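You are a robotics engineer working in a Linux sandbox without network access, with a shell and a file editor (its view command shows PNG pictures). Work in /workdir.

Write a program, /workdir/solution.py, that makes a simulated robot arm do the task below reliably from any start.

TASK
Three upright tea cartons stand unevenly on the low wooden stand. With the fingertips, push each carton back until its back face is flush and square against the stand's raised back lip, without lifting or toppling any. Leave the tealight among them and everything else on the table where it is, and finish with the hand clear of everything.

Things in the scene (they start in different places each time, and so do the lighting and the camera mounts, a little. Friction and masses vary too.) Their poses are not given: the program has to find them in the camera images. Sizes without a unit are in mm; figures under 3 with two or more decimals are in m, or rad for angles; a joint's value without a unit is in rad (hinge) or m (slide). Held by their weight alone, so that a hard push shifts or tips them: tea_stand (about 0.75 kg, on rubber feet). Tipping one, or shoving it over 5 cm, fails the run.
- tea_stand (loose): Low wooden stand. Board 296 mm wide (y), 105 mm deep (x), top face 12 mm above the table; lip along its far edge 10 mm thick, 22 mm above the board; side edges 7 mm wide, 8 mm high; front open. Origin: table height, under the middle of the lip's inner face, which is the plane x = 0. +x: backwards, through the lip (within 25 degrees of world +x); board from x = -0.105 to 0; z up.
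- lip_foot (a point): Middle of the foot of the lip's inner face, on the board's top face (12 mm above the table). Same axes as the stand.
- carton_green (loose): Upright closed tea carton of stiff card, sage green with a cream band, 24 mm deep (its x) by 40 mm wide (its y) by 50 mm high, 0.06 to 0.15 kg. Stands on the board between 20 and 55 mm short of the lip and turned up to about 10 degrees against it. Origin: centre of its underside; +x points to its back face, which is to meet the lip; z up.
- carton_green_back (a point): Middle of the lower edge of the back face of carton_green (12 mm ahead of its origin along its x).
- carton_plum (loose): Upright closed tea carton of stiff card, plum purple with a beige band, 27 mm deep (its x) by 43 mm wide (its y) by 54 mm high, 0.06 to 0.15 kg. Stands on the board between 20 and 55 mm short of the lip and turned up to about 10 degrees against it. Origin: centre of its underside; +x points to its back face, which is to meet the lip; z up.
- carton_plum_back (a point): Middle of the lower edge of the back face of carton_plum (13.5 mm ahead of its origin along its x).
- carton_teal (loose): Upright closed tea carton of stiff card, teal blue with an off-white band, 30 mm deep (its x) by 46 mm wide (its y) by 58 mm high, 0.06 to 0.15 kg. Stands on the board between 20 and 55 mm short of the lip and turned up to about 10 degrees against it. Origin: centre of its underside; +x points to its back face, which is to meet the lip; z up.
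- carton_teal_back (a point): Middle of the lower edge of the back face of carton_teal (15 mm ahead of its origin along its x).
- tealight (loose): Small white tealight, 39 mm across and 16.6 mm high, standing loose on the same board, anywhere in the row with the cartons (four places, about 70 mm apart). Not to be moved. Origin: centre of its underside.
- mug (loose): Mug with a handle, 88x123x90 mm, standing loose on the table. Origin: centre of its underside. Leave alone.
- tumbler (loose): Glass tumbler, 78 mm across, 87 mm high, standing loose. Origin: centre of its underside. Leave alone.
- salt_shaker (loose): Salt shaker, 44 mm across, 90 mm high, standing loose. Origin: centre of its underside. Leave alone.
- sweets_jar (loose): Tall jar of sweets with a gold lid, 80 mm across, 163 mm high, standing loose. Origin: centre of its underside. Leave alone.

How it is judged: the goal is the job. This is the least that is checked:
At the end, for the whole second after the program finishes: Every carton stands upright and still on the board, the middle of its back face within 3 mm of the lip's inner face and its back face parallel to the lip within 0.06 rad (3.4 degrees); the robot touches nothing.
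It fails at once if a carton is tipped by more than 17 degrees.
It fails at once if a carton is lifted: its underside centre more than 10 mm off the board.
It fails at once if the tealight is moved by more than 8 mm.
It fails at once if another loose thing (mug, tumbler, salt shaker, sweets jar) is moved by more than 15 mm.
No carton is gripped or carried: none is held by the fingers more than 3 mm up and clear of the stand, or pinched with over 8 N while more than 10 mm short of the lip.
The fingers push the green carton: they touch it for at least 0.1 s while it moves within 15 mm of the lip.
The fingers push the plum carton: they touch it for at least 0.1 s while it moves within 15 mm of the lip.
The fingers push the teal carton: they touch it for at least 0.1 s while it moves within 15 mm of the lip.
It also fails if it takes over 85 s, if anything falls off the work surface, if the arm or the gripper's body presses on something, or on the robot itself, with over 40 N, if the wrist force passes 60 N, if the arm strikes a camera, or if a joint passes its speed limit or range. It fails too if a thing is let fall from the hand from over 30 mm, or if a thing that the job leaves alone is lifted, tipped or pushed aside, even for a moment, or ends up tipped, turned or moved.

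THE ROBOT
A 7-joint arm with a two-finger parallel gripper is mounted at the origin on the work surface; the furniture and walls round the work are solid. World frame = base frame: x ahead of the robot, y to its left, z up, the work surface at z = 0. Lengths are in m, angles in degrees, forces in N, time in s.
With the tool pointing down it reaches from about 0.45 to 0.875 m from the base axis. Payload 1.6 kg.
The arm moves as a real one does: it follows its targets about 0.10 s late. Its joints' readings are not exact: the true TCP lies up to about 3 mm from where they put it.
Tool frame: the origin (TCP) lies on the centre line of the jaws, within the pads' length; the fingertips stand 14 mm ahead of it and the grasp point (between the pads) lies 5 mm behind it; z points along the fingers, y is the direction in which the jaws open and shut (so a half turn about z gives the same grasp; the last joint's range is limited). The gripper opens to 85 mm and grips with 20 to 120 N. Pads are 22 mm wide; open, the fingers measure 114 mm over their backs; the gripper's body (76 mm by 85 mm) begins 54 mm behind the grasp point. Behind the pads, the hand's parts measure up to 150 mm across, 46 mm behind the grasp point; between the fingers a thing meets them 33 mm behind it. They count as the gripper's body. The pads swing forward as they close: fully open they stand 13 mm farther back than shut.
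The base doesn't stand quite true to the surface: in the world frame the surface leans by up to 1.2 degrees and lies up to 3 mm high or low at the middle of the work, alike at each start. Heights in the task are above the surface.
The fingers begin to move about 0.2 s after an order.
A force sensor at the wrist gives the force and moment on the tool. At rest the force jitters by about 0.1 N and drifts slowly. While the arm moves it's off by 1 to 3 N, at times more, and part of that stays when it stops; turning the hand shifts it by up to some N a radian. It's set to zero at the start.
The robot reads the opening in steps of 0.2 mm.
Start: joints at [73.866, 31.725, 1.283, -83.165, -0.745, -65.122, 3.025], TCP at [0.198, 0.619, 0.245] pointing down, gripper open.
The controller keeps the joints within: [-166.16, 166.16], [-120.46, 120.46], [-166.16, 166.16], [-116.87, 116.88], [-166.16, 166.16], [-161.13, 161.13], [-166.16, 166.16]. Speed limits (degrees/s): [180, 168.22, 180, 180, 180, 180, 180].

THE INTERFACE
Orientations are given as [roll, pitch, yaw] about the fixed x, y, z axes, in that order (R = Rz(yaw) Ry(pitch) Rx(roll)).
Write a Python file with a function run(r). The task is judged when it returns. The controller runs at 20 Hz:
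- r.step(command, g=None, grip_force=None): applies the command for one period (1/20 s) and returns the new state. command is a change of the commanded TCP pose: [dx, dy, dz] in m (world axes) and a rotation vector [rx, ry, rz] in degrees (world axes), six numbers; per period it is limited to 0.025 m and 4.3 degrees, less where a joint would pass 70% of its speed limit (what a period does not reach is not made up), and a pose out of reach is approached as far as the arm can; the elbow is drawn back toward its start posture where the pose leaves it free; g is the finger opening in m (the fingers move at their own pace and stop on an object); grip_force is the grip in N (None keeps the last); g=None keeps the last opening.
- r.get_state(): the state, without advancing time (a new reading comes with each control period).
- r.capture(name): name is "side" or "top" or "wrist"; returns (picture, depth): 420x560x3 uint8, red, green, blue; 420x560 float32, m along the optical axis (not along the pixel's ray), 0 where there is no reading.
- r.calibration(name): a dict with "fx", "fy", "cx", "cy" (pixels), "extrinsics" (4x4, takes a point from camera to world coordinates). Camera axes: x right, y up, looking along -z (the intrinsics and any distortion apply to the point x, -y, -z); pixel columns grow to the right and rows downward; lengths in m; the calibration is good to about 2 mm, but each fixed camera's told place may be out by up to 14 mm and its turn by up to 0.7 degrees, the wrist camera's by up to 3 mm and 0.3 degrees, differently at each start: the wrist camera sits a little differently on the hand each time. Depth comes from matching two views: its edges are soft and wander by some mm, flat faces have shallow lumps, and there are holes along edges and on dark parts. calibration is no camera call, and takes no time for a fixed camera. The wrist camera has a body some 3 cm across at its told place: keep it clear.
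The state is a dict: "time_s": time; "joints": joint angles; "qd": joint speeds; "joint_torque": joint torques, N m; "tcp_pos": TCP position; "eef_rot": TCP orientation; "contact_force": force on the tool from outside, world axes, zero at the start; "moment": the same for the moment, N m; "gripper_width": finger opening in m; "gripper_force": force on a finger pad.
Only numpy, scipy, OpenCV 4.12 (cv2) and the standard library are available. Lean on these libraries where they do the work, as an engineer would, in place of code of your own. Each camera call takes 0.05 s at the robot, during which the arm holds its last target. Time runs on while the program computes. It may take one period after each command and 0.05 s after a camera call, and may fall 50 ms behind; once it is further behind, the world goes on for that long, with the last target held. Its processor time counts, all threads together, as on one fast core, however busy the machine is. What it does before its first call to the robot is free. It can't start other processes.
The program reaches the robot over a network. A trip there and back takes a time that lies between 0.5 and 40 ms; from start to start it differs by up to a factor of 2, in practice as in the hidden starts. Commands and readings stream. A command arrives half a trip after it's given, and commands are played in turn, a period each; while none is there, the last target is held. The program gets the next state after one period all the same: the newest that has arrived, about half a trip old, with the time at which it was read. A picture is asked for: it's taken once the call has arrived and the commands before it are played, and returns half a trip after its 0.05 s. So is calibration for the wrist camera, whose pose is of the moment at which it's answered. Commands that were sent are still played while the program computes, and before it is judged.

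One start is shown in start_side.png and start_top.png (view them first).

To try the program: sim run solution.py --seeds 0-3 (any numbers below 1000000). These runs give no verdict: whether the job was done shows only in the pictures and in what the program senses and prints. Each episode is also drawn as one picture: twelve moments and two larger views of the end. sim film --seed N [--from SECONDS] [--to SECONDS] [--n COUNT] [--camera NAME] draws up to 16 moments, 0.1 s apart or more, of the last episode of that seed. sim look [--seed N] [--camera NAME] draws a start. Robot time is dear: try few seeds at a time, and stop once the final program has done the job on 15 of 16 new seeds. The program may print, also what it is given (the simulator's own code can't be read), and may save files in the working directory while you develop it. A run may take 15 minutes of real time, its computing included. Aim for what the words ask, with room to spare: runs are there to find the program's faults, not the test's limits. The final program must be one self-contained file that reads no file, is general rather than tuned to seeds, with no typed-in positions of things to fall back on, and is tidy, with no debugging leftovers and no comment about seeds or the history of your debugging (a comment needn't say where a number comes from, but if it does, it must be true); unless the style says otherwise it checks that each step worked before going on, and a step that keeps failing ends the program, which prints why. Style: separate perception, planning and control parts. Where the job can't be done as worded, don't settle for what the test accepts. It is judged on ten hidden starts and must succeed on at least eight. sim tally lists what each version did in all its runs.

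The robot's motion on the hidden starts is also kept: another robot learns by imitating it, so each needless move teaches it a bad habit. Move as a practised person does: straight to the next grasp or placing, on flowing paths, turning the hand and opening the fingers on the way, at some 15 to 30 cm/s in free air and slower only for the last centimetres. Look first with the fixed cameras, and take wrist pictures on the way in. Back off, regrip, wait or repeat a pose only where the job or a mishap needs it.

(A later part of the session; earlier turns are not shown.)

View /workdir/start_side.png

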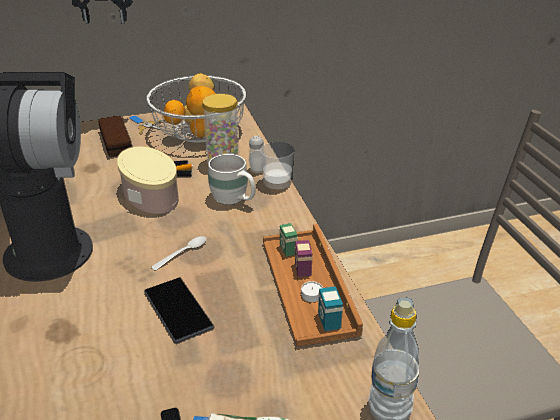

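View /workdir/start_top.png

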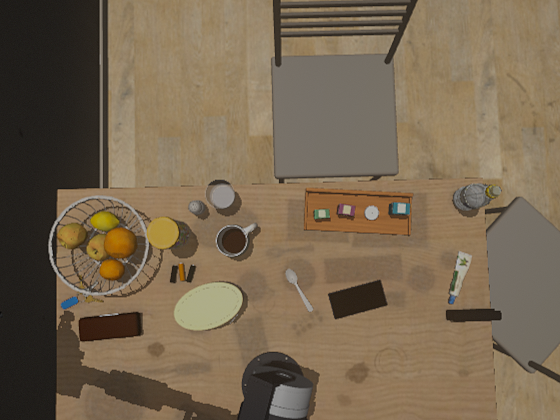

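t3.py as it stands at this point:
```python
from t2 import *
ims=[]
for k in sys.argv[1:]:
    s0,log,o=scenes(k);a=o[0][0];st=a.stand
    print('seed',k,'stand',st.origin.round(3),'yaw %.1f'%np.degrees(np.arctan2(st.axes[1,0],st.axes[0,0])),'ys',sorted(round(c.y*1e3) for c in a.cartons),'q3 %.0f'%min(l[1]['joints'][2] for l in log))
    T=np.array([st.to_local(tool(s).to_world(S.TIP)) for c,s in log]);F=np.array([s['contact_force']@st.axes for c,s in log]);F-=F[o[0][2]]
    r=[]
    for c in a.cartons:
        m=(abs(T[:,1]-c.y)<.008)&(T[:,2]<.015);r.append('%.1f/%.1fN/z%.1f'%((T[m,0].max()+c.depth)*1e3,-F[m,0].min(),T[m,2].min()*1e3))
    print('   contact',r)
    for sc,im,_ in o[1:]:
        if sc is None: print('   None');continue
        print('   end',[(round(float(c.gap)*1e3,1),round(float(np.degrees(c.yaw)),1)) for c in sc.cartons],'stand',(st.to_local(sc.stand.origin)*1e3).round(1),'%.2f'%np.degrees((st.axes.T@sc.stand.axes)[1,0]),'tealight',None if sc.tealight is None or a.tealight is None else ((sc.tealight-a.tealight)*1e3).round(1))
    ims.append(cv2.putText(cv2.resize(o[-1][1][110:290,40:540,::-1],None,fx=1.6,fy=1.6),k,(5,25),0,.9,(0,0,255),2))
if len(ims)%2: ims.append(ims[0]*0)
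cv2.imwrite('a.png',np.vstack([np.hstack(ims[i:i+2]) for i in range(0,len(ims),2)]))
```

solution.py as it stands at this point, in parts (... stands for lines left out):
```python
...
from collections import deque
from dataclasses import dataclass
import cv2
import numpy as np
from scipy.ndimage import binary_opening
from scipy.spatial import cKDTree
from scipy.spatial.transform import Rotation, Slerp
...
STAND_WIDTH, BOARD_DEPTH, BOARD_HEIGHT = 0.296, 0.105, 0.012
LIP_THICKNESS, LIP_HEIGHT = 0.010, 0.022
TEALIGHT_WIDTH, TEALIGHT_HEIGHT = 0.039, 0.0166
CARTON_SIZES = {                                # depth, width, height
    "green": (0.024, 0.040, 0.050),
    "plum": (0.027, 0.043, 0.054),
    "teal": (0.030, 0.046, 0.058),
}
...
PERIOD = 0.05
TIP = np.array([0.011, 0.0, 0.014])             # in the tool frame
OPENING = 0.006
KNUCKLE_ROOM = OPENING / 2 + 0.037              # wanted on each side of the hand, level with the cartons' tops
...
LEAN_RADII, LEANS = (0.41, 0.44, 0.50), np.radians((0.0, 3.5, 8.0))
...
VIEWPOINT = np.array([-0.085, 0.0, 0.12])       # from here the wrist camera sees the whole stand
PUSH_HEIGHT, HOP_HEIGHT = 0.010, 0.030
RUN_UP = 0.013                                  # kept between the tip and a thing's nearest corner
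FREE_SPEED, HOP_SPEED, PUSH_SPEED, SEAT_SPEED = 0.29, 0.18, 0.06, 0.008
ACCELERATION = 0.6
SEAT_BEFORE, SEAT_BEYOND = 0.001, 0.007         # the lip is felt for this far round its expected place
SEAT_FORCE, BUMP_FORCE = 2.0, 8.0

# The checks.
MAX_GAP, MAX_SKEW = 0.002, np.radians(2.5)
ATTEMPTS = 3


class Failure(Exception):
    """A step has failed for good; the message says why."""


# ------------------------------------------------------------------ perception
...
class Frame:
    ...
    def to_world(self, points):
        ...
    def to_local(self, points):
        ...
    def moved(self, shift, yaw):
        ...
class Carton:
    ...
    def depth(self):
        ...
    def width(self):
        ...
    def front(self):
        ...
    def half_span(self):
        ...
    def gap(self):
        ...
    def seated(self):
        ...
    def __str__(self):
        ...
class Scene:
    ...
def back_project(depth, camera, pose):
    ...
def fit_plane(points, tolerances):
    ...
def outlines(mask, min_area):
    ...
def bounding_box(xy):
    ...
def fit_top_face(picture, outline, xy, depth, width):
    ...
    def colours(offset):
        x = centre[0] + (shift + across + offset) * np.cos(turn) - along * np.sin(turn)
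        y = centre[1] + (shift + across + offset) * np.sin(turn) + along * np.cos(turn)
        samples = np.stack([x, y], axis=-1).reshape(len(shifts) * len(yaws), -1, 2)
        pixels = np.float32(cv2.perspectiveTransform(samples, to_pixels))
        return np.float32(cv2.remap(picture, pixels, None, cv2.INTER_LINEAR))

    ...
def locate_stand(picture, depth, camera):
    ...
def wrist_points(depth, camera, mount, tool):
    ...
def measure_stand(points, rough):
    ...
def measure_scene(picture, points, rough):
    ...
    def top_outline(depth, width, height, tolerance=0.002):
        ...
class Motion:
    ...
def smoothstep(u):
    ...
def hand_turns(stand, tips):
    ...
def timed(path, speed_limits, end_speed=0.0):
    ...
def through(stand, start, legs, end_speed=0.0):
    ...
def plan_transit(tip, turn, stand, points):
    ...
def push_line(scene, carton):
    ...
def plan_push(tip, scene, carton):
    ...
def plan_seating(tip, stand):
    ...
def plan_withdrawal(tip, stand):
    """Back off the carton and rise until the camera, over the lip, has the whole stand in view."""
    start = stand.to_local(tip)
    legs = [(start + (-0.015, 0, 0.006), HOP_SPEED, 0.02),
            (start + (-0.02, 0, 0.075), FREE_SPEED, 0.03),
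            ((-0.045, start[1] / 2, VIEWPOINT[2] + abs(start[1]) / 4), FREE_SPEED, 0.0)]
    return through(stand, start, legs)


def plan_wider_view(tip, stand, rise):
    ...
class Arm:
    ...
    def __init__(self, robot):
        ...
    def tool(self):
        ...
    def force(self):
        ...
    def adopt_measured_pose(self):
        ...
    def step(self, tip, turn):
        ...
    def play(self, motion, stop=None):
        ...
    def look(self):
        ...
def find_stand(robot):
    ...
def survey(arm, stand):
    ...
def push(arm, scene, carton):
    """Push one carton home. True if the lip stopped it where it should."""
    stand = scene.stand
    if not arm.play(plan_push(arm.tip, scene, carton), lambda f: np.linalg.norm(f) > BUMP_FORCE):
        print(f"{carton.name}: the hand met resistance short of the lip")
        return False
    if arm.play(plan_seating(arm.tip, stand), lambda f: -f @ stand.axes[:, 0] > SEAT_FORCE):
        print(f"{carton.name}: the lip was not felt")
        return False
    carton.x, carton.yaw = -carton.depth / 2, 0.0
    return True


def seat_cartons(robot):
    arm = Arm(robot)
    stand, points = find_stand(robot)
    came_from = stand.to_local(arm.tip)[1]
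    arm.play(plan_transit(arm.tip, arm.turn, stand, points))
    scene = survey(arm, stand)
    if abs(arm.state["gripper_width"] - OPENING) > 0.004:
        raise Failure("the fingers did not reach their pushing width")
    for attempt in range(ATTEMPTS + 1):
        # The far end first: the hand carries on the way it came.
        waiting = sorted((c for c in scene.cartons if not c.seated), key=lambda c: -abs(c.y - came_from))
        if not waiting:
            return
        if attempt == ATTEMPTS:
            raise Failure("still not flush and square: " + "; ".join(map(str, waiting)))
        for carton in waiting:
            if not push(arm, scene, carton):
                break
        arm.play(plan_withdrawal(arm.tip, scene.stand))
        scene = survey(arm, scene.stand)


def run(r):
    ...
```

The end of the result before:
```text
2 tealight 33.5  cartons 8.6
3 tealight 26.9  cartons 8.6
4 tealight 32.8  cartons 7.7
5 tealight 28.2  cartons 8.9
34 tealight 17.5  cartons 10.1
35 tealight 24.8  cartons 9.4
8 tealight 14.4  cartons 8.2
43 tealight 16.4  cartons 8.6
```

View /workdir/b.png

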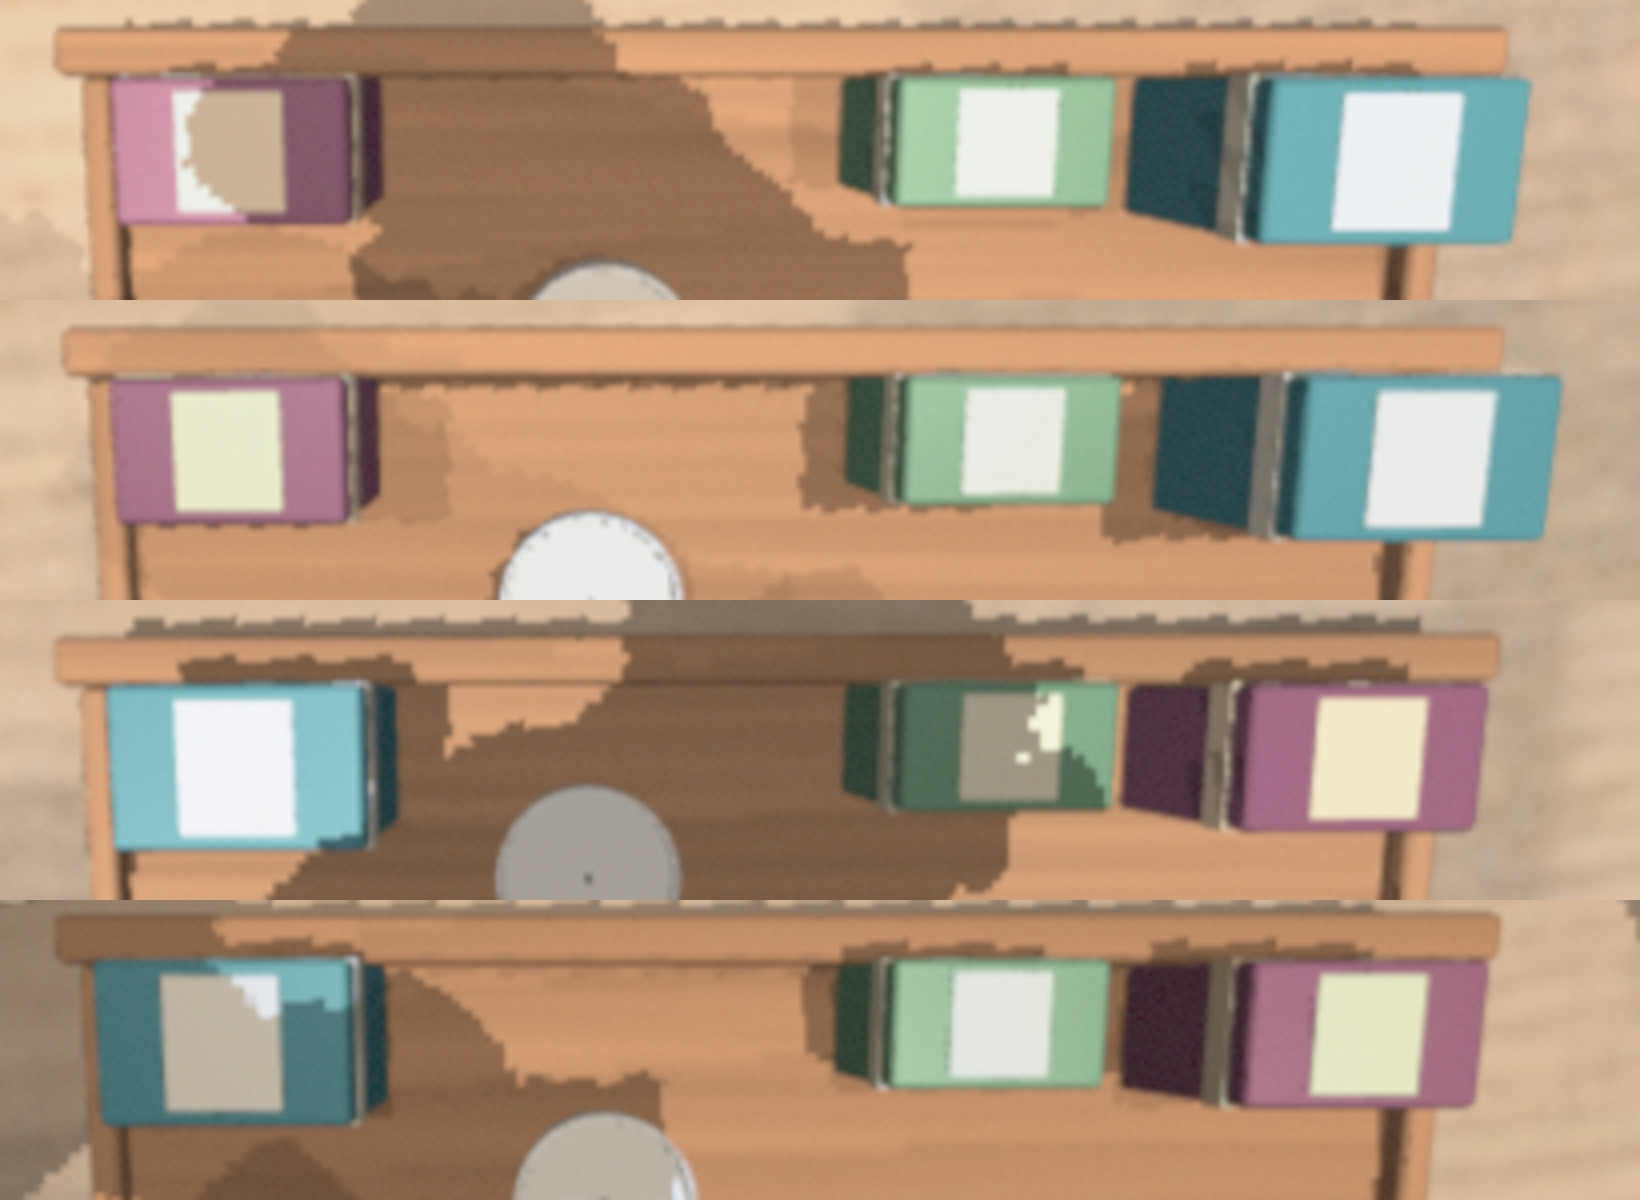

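```bash
cd /workdir; python3 - <<'E'
s=open('solution.py').read()
s=s.replace("        return np.float32(cv2.remap(picture, pixels, None, cv2.INTER_LINEAR))\n","""        rgb = cv2.remap(picture, pixels, None, cv2.INTER_LINEAR) + 5.0
        return rgb / rgb.sum(axis=-1, keepdims=True)        # the same in light and shadow
""")
s=s.replace("abs(start[1]) / 4","abs(start[1]) / 3")
s=s.replace("ATTEMPTS = 3\n","MAX_TEALIGHT_SHIFT = 0.005\nATTEMPTS = 3\n")
s=s.replace('''def seat_cartons(robot):''','''def check_tealight(before, after):
    if before.tealight is None or after.tealight is None:
        print("The tealight was not seen well enough to check its place")
        return
    old, new = (scene.stand.to_world([*scene.tealight, 0]) for scene in (before, after))
    shift = np.linalg.norm((new - old)[:2])
    if shift > MAX_TEALIGHT_SHIFT:
        raise Failure(f"the tealight has moved by {shift * 1000:.0f} mm")


def seat_cartons(robot):''')
s=s.replace("    scene = survey(arm, stand)\n","    first = scene = survey(arm, stand)\n").replace("        scene = survey(arm, scene.stand)\n","        scene = survey(arm, scene.stand)\n        check_tealight(first, scene)\n")
s=s.replace('True if the lip stopped it where it should."""','True, with its pose updated, if the lip stopped it where it should."""')
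open('solution.py','w').write(s)
E
python3 t3.py 0 1 2 3 4 5 34 35 8 43 | grep -e end -e None | cut -c1-60
cat solution.py > fault.py; cat >> fault.py <<'E'

_push=push;_n=[0]
def push(arm,scene,carton):
    _n[0]+=1
    if _n[0]==2:
        m=plan_push(arm.tip,scene,carton);arm.play(Motion(m.tips[:-4],m.turns[:-4]));print('injected stop');return False
    return _push(arm,scene,carton)
E
sim run fault.py --seeds 3;  cp $(ls -t pics/film_*_3.png | head -1) c.png
```

View /workdir/c.png

```bash
cd /workdir; cat solution.py
```

```text
   end [(0.0, 0.0), (0.4, 0.3), (-0.2, -0.1)] stand [0.3 0.8
   end [(-0.0, -0.2), (0.1, -0.3), (-0.3, 0.1)] stand [-0.1 
   end [(-0.0, -0.5), (0.6, -0.3), (-0.4, 0.3)] stand [-0.2 
   end [(-0.4, 0.3), (-0.3, -0.2), (-0.3, -0.2)] stand [0.2 
   end [(0.0, 0.1), (-0.1, -0.4), (0.0, 0.2)] stand [ 0.7 -0
   end [(-0.1, 0.3), (-0.3, -0.0), (-0.1, 0.2)] stand [-0.1 
   end [(0.3, -0.1), (0.3, -0.1), (0.5, -0.3)] stand [ 0.2 -
   end [(0.2, 0.2), (0.1, 0.9), (0.6, -0.5)] stand [ 1.3 -0.
   end [(0.2, -0.1), (0.1, -0.1), (0.1, -0.1)] stand [1.2 0.
   end [(0.3, -0.2), (0.2, -0.4), (0.7, -0.1)] stand [ 0.9 -
   end [(0.3, -0.1), (0.5, 0.4), (0.3, -0.6)] stand [ 1.1 -0
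   end [(-0.0, 0.6), (0.6, -0.6), (0.3, 0.7)] stand [ 1.  -1
   end [(0.3, -0.3), (0.1, 0.8), (0.3, -0.4)] stand [ 0.3 -0
   end [(0.2, -0.2), (0.8, -0.4), (0.2, 0.4)] stand [ 1.5 -0
seed 3: ran (17.21 s)
  peaks (forces smoothed over 0.04 s; joint_speed as a share of its limit): {'wrist_N': 5.75, 'joint_speed': 0.22}
  printed:
    Seen: green: gap 38.6 mm, skew -5.9 deg; plum: gap 45.7 mm, skew -0.2 deg; teal: gap 39.6 mm, skew 7.8 deg
    injected stop
    Seen: green: gap 13.9 mm, skew -0.7 deg; plum: gap 46.2 mm, skew 0.3 deg; teal: gap 0.5 mm, skew -0.4 deg
    Seen: green: gap 0.2 mm, skew -0.4 deg; plum: gap 0.2 mm, skew 0.2 deg; teal: gap 0.3 mm, skew -0.9 deg
    Done: all three cartons are flush and square against the lip.
seed 3 drawn, picture: /workdir/pics/film_18_3.png
1 run
```

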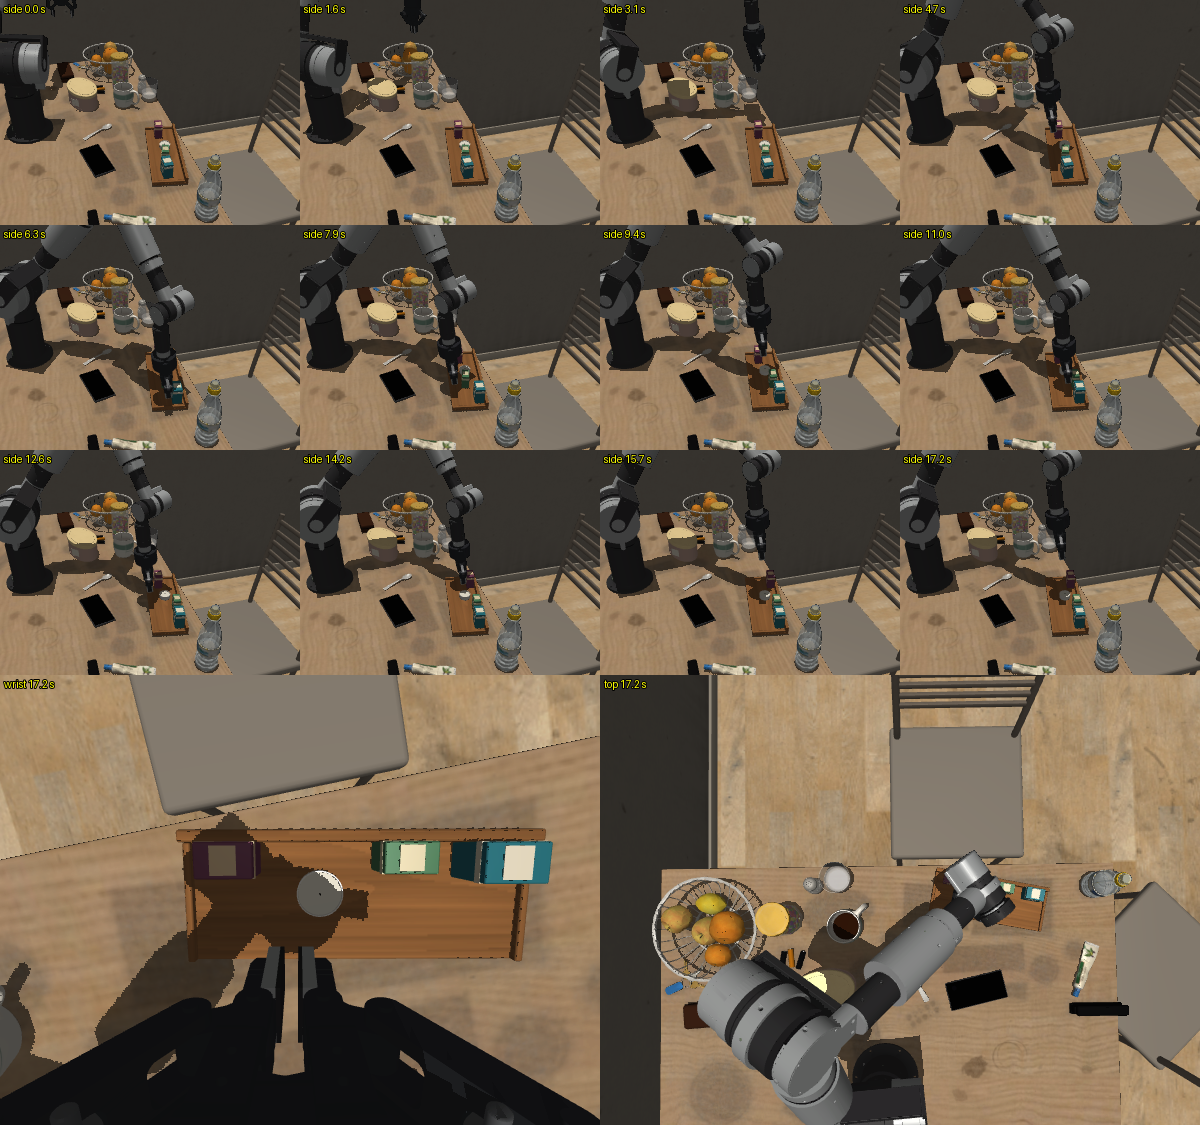

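```text
"""Push three tea cartons flush against the back lip of their stand.

A fixed camera finds the stand roughly. The wrist camera measures stand, cartons
and tealight on the way in. Two fingertips, a little apart, push each carton low
on its front face until the wrist feels the lip. A last wrist picture, taken when
the hand has withdrawn, checks the result.

Units are m, s, N and rad. The stand frame has its origin at the middle of the foot
of the lip's inner face, x through the lip and z up from the board. Paths are those
of the "tip": the middle of the fingertips' leading edges.
"""
from collections import deque
from dataclasses import dataclass

import cv2
import numpy as np
from scipy.ndimage import binary_opening
from scipy.spatial import cKDTree
from scipy.spatial.transform import Rotation, Slerp

# The things.
STAND_WIDTH, BOARD_DEPTH, BOARD_HEIGHT = 0.296, 0.105, 0.012
LIP_THICKNESS, LIP_HEIGHT = 0.010, 0.022
TEALIGHT_WIDTH, TEALIGHT_HEIGHT = 0.039, 0.0166
CARTON_SIZES = {                                # depth, width, height
    "green": (0.024, 0.040, 0.050),
    "plum": (0.027, 0.043, 0.054),
    "teal": (0.030, 0.046, 0.058),
}

# The robot.
PERIOD = 0.05
TIP = np.array([0.011, 0.0, 0.014])             # in the tool frame
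OPENING = 0.006
KNUCKLE_ROOM = OPENING / 2 + 0.037              # wanted on each side of the hand, level with the cartons' tops
# The hand leans so that its tips lead its wider links; less so near the inner reach limit.
LEAN_RADII, LEANS = (0.41, 0.44, 0.50), np.radians((0.0, 3.5, 8.0))

# The motion.
VIEWPOINT = np.array([-0.085, 0.0, 0.12])       # from here the wrist camera sees the whole stand
PUSH_HEIGHT, HOP_HEIGHT = 0.010, 0.030
RUN_UP = 0.013                                  # kept between the tip and a thing's nearest corner
FREE_SPEED, HOP_SPEED, PUSH_SPEED, SEAT_SPEED = 0.29, 0.18, 0.06, 0.008
ACCELERATION = 0.6
SEAT_BEFORE, SEAT_BEYOND = 0.001, 0.007         # the lip is felt for this far round its expected place
SEAT_FORCE, BUMP_FORCE = 2.0, 8.0

# The checks.
MAX_GAP, MAX_SKEW = 0.002, np.radians(2.5)
MAX_TEALIGHT_SHIFT = 0.005
ATTEMPTS = 3


class Failure(Exception):
    """A step has failed for good; the message says why."""


# ------------------------------------------------------------------ perception

@dataclass
class Frame:
    origin: np.ndarray
    axes: np.ndarray

    def to_world(self, points):
        return np.asarray(points) @ self.axes.T + self.origin

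    def to_local(self, points):
        return (np.asarray(points) - self.origin) @ self.axes

    def moved(self, shift, yaw):
        """This frame shifted along its own axes, then turned about its z."""
        return Frame(self.to_world(shift), self.axes @ Rotation.from_euler("z", yaw).as_matrix())


@dataclass
class Carton:
    """A carton's centre and turn in the stand frame."""
    name: str
    x: float
    y: float
    yaw: float

    @property
    def depth(self):
        return CARTON_SIZES[self.name][0]

    @property
    def width(self):
        return CARTON_SIZES[self.name][1]

    @property
    def front(self):
        """x of the corner farthest from the lip."""
        return self.x - (self.depth * np.cos(self.yaw) + self.width * abs(np.sin(self.yaw))) / 2

    @property
    def half_span(self):
        """Half of its extent along the lip."""
        return (self.width * np.cos(self.yaw) + self.depth * abs(np.sin(self.yaw))) / 2

    @property
    def gap(self):
        return -self.x - self.depth * np.cos(self.yaw) / 2

    @property
    def seated(self):
        return self.gap < MAX_GAP and abs(self.yaw) < MAX_SKEW

    def __str__(self):
        return f"{self.name}: gap {self.gap * 1000:.1f} mm, skew {np.degrees(self.yaw):.1f} deg"


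@dataclass
class Scene:
    stand: Frame
    cartons: list
    tealight: np.ndarray | None                 # x, y in the stand frame, if seen


def back_project(depth, camera, pose):
    """The pixels' points, moved by the 4x4 pose of the camera; NaN where there is no depth."""
    rows, columns = np.ogrid[:depth.shape[0], :depth.shape[1]]
    z = np.where(depth > 0, depth, np.nan)
    points = np.dstack([(columns - camera["cx"]) / camera["fx"] * z,
                        (camera["cy"] - rows) / camera["fy"] * z, -z])
    return cv2.transform(points, pose[:3])


def fit_plane(points, tolerances):
    """A frame on the dominant, nearly level plane of the points."""
    points = points[::max(1, len(points) // 4000)]
    origin, normal = np.median(points, axis=0), np.array([0.0, 0.0, 1.0])
    for tolerance in tolerances:
        inliers = points[np.abs((points - origin) @ normal) < tolerance]
        origin = inliers.mean(axis=0)
        normal = np.linalg.eigh(np.cov(inliers.T))[1][:, 0]
        normal *= np.sign(normal[2])
    return Frame(origin, Rotation.align_vectors([normal], [[0, 0, 1]])[0].as_matrix())


def outlines(mask, min_area):
    """Index arrays (rows, columns) of the outline of each sizeable blob."""
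    mask = cv2.morphologyEx(mask.astype(np.uint8), cv2.MORPH_OPEN, np.ones((3, 3), np.uint8))
    contours, _ = cv2.findContours(mask, cv2.RETR_EXTERNAL, cv2.CHAIN_APPROX_NONE)
    return [(c[:, 0, 1], c[:, 0, 0]) for c in contours if cv2.contourArea(c) > min_area]


def bounding_box(xy):
    """Centre, (short, long) sides and heading of the short side of the smallest box round the points."""
    centre, sides, angle = cv2.minAreaRect(np.float32(xy * 1000))
    if sides[0] > sides[1]:
        angle += 90
    return np.array(centre) / 1000, np.sort(sides) / 1000, np.radians((angle + 90) % 180 - 90)


def fit_top_face(picture, outline, xy, depth, width):
    """Centre and heading of a carton's top face, whose outline in the picture lies at xy.

    Depth edges are ragged, so the face's two long edges are matched to the colour picture,
    at their ends, clear of the label.
    """
    centre, _, yaw = bounding_box(xy)
    to_pixels, _ = cv2.findHomography(xy, np.float64(outline[::-1]).T)
    shifts, yaws = np.linspace(-0.002, 0.002, 17), yaw + np.radians(np.linspace(-4, 4, 33))
    ends = width * np.linspace(0.31, 0.46, 8)
    shift, turn, across, along = np.ix_(shifts, yaws, (-depth / 2, depth / 2), np.r_[-ends, ends])

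    def colours(offset):
        x = centre[0] + (shift + across + offset) * np.cos(turn) - along * np.sin(turn)
        y = centre[1] + (shift + across + offset) * np.sin(turn) + along * np.cos(turn)
        samples = np.stack([x, y], axis=-1).reshape(len(shifts) * len(yaws), -1, 2)
        pixels = np.float32(cv2.perspectiveTransform(samples, to_pixels))
        rgb = cv2.remap(picture, pixels, None, cv2.INTER_LINEAR) + 5.0
        return rgb / rgb.sum(axis=-1, keepdims=True)        # the same in light and shadow

    contrast = np.linalg.norm(colours(0.0005) - colours(-0.0005), axis=-1).sum(axis=1)
    i, j = divmod(contrast.argmax(), len(yaws))
    return centre + shifts[i] * np.array([np.cos(yaws[j]), np.sin(yaws[j])]), yaws[j]


def locate_stand(picture, depth, camera):
    """From a fixed camera: the stand's rough frame, or None, and the points seen.

    The stand is a low patch of the right size, of a deeper wood colour than the table.
    """
    pose = np.asarray(camera["extrinsics"])
    points = back_project(depth, camera, pose)
    low = np.abs(points[..., 2]) < 0.06
    table = fit_plane(points[low], (0.02, 0.008, 0.005))
    hue, saturation, value = cv2.split(cv2.cvtColor(cv2.blur(picture, (3, 3)), cv2.COLOR_RGB2HSV))
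    kernel = np.ones((5, 5), np.uint8)
    wood = (cv2.dilate(low.astype(np.uint8), kernel) > 0) & (hue < 25) & (value > 30)
    table_saturation = np.median(saturation[low])
    eye = table.to_local(pose[:3, 3])
    on_rays = back_project(np.ones_like(depth), camera, pose)
    stand, least_misfit = None, 0.04
    for contrast in (25, 35, 45):
        mask = wood & (saturation > table_saturation + contrast)
        for outline in outlines(cv2.morphologyEx(mask.astype(np.uint8), cv2.MORPH_CLOSE, kernel), 1000):
            rays = table.to_local(on_rays[outline]) - eye
            on_board = eye + rays * (BOARD_HEIGHT - eye[2]) / rays[:, 2:]
            centre, sides, yaw = bounding_box(on_board[:, :2])
            misfit = np.abs(sides - (BOARD_DEPTH + LIP_THICKNESS, STAND_WIDTH)).max()
            if misfit < least_misfit:
                middle = table.moved([*centre, BOARD_HEIGHT], yaw)
                stand, least_misfit = middle.moved([(BOARD_DEPTH - LIP_THICKNESS) / 2, 0, 0], 0), misfit
    return stand, points[depth > 0]


def wrist_points(depth, camera, mount, tool):
    """World points of a wrist picture, with the mount's error taken out by the pads in view."""
    points = back_project(depth, camera, mount)
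    smooth = cv2.morphologyEx(depth, cv2.MORPH_GRADIENT, np.ones((3, 3), np.uint8)) < 0.004
    fingers = points[smooth & (np.abs(points[..., 2] + 0.008) < 0.010) & (np.abs(points[..., 1]) < 0.03)]
    if len(fingers) > 100:
        pad_sides = fingers[np.abs(fingers[:, 0] - np.percentile(fingers[:, 0], 70)) < 0.001]
        error = [np.median(pad_sides[:, 0]) - TIP[0], np.percentile(pad_sides[:, 1], (5, 95)).mean(), 0]
        points -= np.clip(error, -0.004, 0.004)
    return tool.to_world(points)


def measure_stand(points, rough):
    """The stand's frame from the board's plane and the lip's top face, or None."""
    sparse = rough.to_local(points[::3, ::3])
    on_board = (np.abs(sparse - (-BOARD_DEPTH / 2, 0, 0)) < (0.04, 0.125, 0.03)).all(axis=-1)
    if on_board.sum() < 300:
        return None
    plane = fit_plane(sparse[on_board], (0.005, 0.002, 0.0015))
    foot = plane.to_world(plane.to_local(np.zeros(3)) * (1, 1, 0))
    board = Frame(rough.to_world(foot), rough.axes @ plane.axes)

    x, y, z = np.moveaxis(board.to_local(points), -1, 0)
    near = (np.abs(x) < 0.045) & (np.abs(y) < STAND_WIDTH / 2 + 0.035)
    lip = binary_opening(near & (np.abs(z - LIP_HEIGHT) < 0.003), np.ones((3, 3)))
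    # The lip's middle in each picture column that shows its thickness and nothing else at its height.
    back, front = np.where(lip, x, -1).max(axis=0), np.where(lip, x, 1).min(axis=0)
    clean = (back - front > 0.5 * LIP_THICKNESS) & (back - front < 1.3 * LIP_THICKNESS)
    if clean.sum() < 60:
        return None
    middles = np.column_stack([axis[:, clean].mean(axis=0, where=lip[:, clean]) for axis in (x, y)])
    dx, dy, x0, y0 = cv2.fitLine(np.float32(middles * 1000), cv2.DIST_HUBER, 0, 0.01, 0.001)[:, 0]
    along_lip = board.moved([x0 / 1000, y0 / 1000, 0], -np.arctan(dx / dy))
    scatter = np.median(np.abs((middles - (x0 / 1000, y0 / 1000)) @ (dy, -dx)))
    ends = np.percentile(along_lip.to_local(points[lip])[:, 1], (0.2, 99.8))
    if scatter > 0.0015 or np.ptp(ends) < 0.7 * STAND_WIDTH:
        return None
    return along_lip.moved([-LIP_THICKNESS / 2, ends.mean(), 0], 0)


def measure_scene(picture, points, rough):
    """Stand, cartons and tealight from a wrist picture; None unless every carton is seen."""
    stand = measure_stand(points, rough)
    if stand is None:
        return None
    local = stand.to_local(points)
    x, y, z = np.moveaxis(local, -1, 0)
    over_board = (x > -BOARD_DEPTH) & (x < 0.005) & (np.abs(y) < STAND_WIDTH / 2 + 0.02)

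    def top_outline(depth, width, height, tolerance=0.002):
        found = outlines(over_board & (np.abs(z - height) < tolerance), 400)
        misfits = [np.abs(bounding_box(local[o][:, :2])[1] - (depth, width)).max() for o in found]
        return found[np.argmin(misfits)] if found and min(misfits) < 0.007 else None

    cartons = []
    for name, size in CARTON_SIZES.items():
        outline = top_outline(*size)
        if outline is None:
            return None
        centre, yaw = fit_top_face(picture, outline, local[outline][:, :2], *size[:2])
        cartons.append(Carton(name, *centre, yaw))
    # The wax lies a little below the tealight's rim.
    outline = top_outline(TEALIGHT_WIDTH, TEALIGHT_WIDTH, TEALIGHT_HEIGHT - 0.002, 0.004)
    return Scene(stand, cartons, None if outline is None else bounding_box(local[outline][:, :2])[0])


# -------------------------------------------------------------------- planning

@dataclass
class Motion:
    """The tip's world position and the tool's orientation for each control period."""
    tips: np.ndarray
    turns: Rotation


def smoothstep(u):
    u = np.clip(u, 0, 1)
    return u * u * (3 - 2 * u)


def hand_turns(stand, tips):
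    """Fingers down and leaning toward the lip, jaws along it, camera on the lip's side."""
    lean = np.interp(np.hypot(tips[:, 0], tips[:, 1]), LEAN_RADII, LEANS)
    angles = np.column_stack([np.full_like(lean, np.pi), -lean])
    return Rotation.from_matrix(stand.axes) * Rotation.from_euler("xy", angles)


def timed(path, speed_limits, end_speed=0.0):
    """A finely drawn path sampled once a period, from rest, within speed and acceleration limits."""
    steps = np.diff(path, axis=0)
    lengths = np.maximum(np.linalg.norm(steps, axis=1), 1e-9)
    bends = np.linalg.norm(np.diff(steps / lengths[:, None], axis=0), axis=1)
    curvature = np.pad(2 * bends / (lengths[1:] + lengths[:-1]), 1)
    squared = np.minimum(np.square(speed_limits), ACCELERATION / (curvature + 1e-9))
    squared[0], squared[-1] = 0.0, end_speed ** 2
    gain = 2 * ACCELERATION * np.r_[0, np.cumsum(lengths)]
    squared = np.minimum.accumulate(squared - gain) + gain
    squared = np.minimum.accumulate((squared + gain)[::-1])[::-1] - gain
    speeds = np.sqrt(np.maximum(squared, 1e-10))
    times = np.r_[0, np.cumsum(2 * lengths / (speeds[1:] + speeds[:-1]))]
    ticks = np.linspace(0, times[-1], int(np.ceil(times[-1] / PERIOD)) + 1)[1:]
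    return np.column_stack([np.interp(ticks, times, axis) for axis in path.T])


def through(stand, start, legs, end_speed=0.0):
    """A motion along legs (end in the stand frame, speed, rounding of the corner there)."""
    corners = np.array([start] + [leg[0] for leg in legs])
    u = np.linspace(0, 1, 41)[1:, None]
    path, limits = [corners[:1]], [[0.0]]
    for i, (_, speed, rounding) in enumerate(legs):
        corner = corners[i + 1]
        if i == len(legs) - 1:
            pieces = [path[-1][-1] * (1 - u) + corner * u]
        else:
            enter, leave = (corner + arm * min(0.49, rounding / max(np.linalg.norm(arm), 1e-9))
                            for arm in (corners[i] - corner, corners[i + 2] - corner))
            pieces = [path[-1][-1] * (1 - u) + enter * u,
                      enter * (1 - u) ** 2 + 2 * corner * u * (1 - u) + leave * u ** 2]
        path += pieces
        limits.append(np.full(len(u) * len(pieces), speed))
    tips = stand.to_world(timed(np.vstack(path), np.hstack(limits), end_speed))
    return Motion(tips, hand_turns(stand, tips))


def plan_transit(tip, turn, stand, points):
    """Swing round the base to above the stand, sinking once the tall things are passed."""
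    goal = stand.to_world(VIEWPOINT)
    u = np.linspace(0, 1, 800)
    bearing = np.interp(u, (0, 1), [np.arctan2(p[1], p[0]) for p in (tip, goal)])
    radius = np.interp((1 - u) ** 3, (0, 1), [np.hypot(p[0], p[1]) for p in (goal, tip)])
    xy = np.column_stack([radius * np.cos(bearing), radius * np.sin(bearing)])
    tall = points[(points[:, 2] > goal[2] - 0.02) & (points[:, 2] < tip[2])]
    near = np.isfinite(cKDTree(tall[::4, :2]).query(xy, distance_upper_bound=0.07)[0])
    passed = min(u[near].max(initial=0.4), 0.85)
    z = tip[2] + (goal[2] - tip[2]) * np.clip((u - passed) / (1 - passed), 0, 1) ** 2
    tips = timed(np.column_stack([xy, z]), np.full(len(u), FREE_SPEED))
    swing = Slerp((0, 1), Rotation.concatenate([turn, hand_turns(stand, tips)[-1]]))
    return Motion(tips, swing(smoothstep(np.linspace(0, 1, len(tips)))))


def push_line(scene, carton):
    """The y to push along: the carton's middle, or just beside it to clear a close neighbour."""
    aside = sum(np.sign(carton.y - other.y) * max(0.0, KNUCKLE_ROOM + other.half_span - abs(carton.y - other.y))
                for other in scene.cartons if other is not carton)
    return carton.y + np.clip(aside, -0.003, 0.003)


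def plan_push(tip, scene, carton):
    """Come in front of the carton and push it to just short of the lip.

    From the lip, the hand backs out round the cartons and hops over the tealight.
    """
    start, y = scene.stand.to_local(tip), push_line(scene, carton)
    lane = carton.front - RUN_UP
    if start[2] > HOP_HEIGHT:
        above_cartons = max(size[2] for size in CARTON_SIZES.values()) + 0.015
        legs = [((lane, y, above_cartons), FREE_SPEED, 0.03)]
    else:
        passed = [c.front for c in scene.cartons if min(start[1], y) < c.y < max(start[1], y)]
        lane = min(start[0], carton.front, *passed) - RUN_UP
        legs = [((lane, start[1], HOP_HEIGHT), HOP_SPEED, 0.025)]
        if scene.tealight is None or min(start[1], y) < scene.tealight[1] < max(start[1], y):
            sink_from = y + 0.015 * np.sign(start[1] - y)
            legs.append(((lane, sink_from, HOP_HEIGHT), HOP_SPEED, 0.025))
    legs.append(((lane, y, PUSH_HEIGHT), HOP_SPEED, 0.010))
    legs.append(((-carton.depth - SEAT_BEFORE, y, PUSH_HEIGHT), PUSH_SPEED, 0.0))
    return through(scene.stand, start, legs, SEAT_SPEED)


def plan_seating(tip, stand):
    """The slow end of a push, to be cut short when the lip is felt."""
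    advance = np.arange(0, SEAT_BEFORE + SEAT_BEYOND, SEAT_SPEED * PERIOD)[1:]
    tips = tip + np.outer(advance, stand.axes[:, 0])
    return Motion(tips, hand_turns(stand, tips))


def plan_withdrawal(tip, stand):
    """Back off the carton and rise until the camera, over the lip, has the whole stand in view."""
    start = stand.to_local(tip)
    legs = [(start + (-0.015, 0, 0.006), HOP_SPEED, 0.02),
            (start + (-0.02, 0, 0.075), FREE_SPEED, 0.03),
            ((-0.045, start[1] / 2, VIEWPOINT[2] + abs(start[1]) / 3), FREE_SPEED, 0.0)]
    return through(stand, start, legs)


def plan_wider_view(tip, stand, rise):
    return through(stand, stand.to_local(tip), [(VIEWPOINT + (0, 0, rise), FREE_SPEED, 0.0)])


# --------------------------------------------------------------------- control

class Arm:
    """Plays motions, watching the wrist force. tip and turn are the commanded pose."""

    def __init__(self, robot):
        self.robot = robot
        self.camera = robot.calibration("wrist")
        self.state = robot.get_state()
        tool, pose = self.tool, np.asarray(self.camera["extrinsics"])
        self.mount = np.column_stack([tool.axes.T @ pose[:3, :3], tool.to_local(pose[:3, 3])])
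        self.recent_forces = deque([self.force], maxlen=8)
        self.adopt_measured_pose()

    @property
    def tool(self):
        turn = Rotation.from_euler("xyz", self.state["eef_rot"], degrees=True)
        return Frame(np.asarray(self.state["tcp_pos"]), turn.as_matrix())

    @property
    def force(self):
        return np.array(self.state["contact_force"])

    def adopt_measured_pose(self):
        self.tip, self.turn = self.tool.to_world(TIP), Rotation.from_matrix(self.tool.axes)

    def step(self, tip, turn):
        shift = (tip - turn.apply(TIP)) - (self.tip - self.turn.apply(TIP))
        twist = (turn * self.turn.inv()).as_rotvec(degrees=True)
        self.state = self.robot.step(np.r_[shift, twist], OPENING)
        self.tip, self.turn = tip, turn
        self.recent_forces.append(self.force)

    def play(self, motion, stop=None):
        """Returns False if stop(change of force since the start) cut the motion short."""
        baseline = np.median(self.recent_forces, axis=0)
        for tip, turn in zip(motion.tips, motion.turns):
            self.step(tip, turn)
            if stop is not None and stop(self.force - baseline):
                return False
        return True

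    def look(self):
        """A wrist picture and its world points, once the arm has caught up with its target."""
        for _ in range(2):
            self.step(self.tip, self.turn)
        picture, depth = self.robot.capture("wrist")
        self.state = self.robot.get_state()
        if np.linalg.norm(self.tool.to_world(TIP) - self.tip) > 0.003:
            self.adopt_measured_pose()
        return picture, wrist_points(depth, self.camera, self.mount, self.tool)


def find_stand(robot):
    for name in ("top", "side") * ATTEMPTS:
        stand, points = locate_stand(*robot.capture(name), robot.calibration(name))
        if stand is not None:
            return stand, points
    raise Failure("the fixed cameras do not find the stand")


def survey(arm, stand):
    """Measure the scene from where the hand is, or else from higher up."""
    for attempt in range(ATTEMPTS):
        if attempt:
            arm.play(plan_wider_view(arm.tip, stand, 0.025 * attempt))
        scene = measure_scene(*arm.look(), stand)
        if scene is not None:
            print("Seen:", "; ".join(map(str, scene.cartons)))
            return scene
    raise Failure("the wrist camera does not find the stand with three upright cartons")


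def push(arm, scene, carton):
    """Push one carton home. True, with its pose updated, if the lip stopped it where it should."""
    stand = scene.stand
    if not arm.play(plan_push(arm.tip, scene, carton), lambda f: np.linalg.norm(f) > BUMP_FORCE):
        print(f"{carton.name}: the hand met resistance short of the lip")
        return False
    if arm.play(plan_seating(arm.tip, stand), lambda f: -f @ stand.axes[:, 0] > SEAT_FORCE):
        print(f"{carton.name}: the lip was not felt")
        return False
    carton.x, carton.yaw = -carton.depth / 2, 0.0
    return True


def check_tealight(before, after):
    if before.tealight is None or after.tealight is None:
        print("The tealight was not seen well enough to check its place")
        return
    old, new = (scene.stand.to_world([*scene.tealight, 0]) for scene in (before, after))
    shift = np.linalg.norm((new - old)[:2])
    if shift > MAX_TEALIGHT_SHIFT:
        raise Failure(f"the tealight has moved by {shift * 1000:.0f} mm")


def seat_cartons(robot):
    arm = Arm(robot)
    stand, points = find_stand(robot)
    came_from = stand.to_local(arm.tip)[1]
    arm.play(plan_transit(arm.tip, arm.turn, stand, points))
    first = scene = survey(arm, stand)
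    if abs(arm.state["gripper_width"] - OPENING) > 0.004:
        raise Failure("the fingers did not reach their pushing width")
    for attempt in range(ATTEMPTS + 1):
        # The far end first: the hand carries on the way it came.
        waiting = sorted((c for c in scene.cartons if not c.seated), key=lambda c: -abs(c.y - came_from))
        if not waiting:
            return
        if attempt == ATTEMPTS:
            raise Failure("still not flush and square: " + "; ".join(map(str, waiting)))
        for carton in waiting:
            if not push(arm, scene, carton):
                break
        arm.play(plan_withdrawal(arm.tip, scene.stand))
        scene = survey(arm, scene.stand)
        check_tealight(first, scene)


def run(r):
    cv2.setNumThreads(1)
    try:
        seat_cartons(r)
        print("Done: all three cartons are flush and square against the lip.")
    except Failure as failure:
        print("Stopped:", failure)
```

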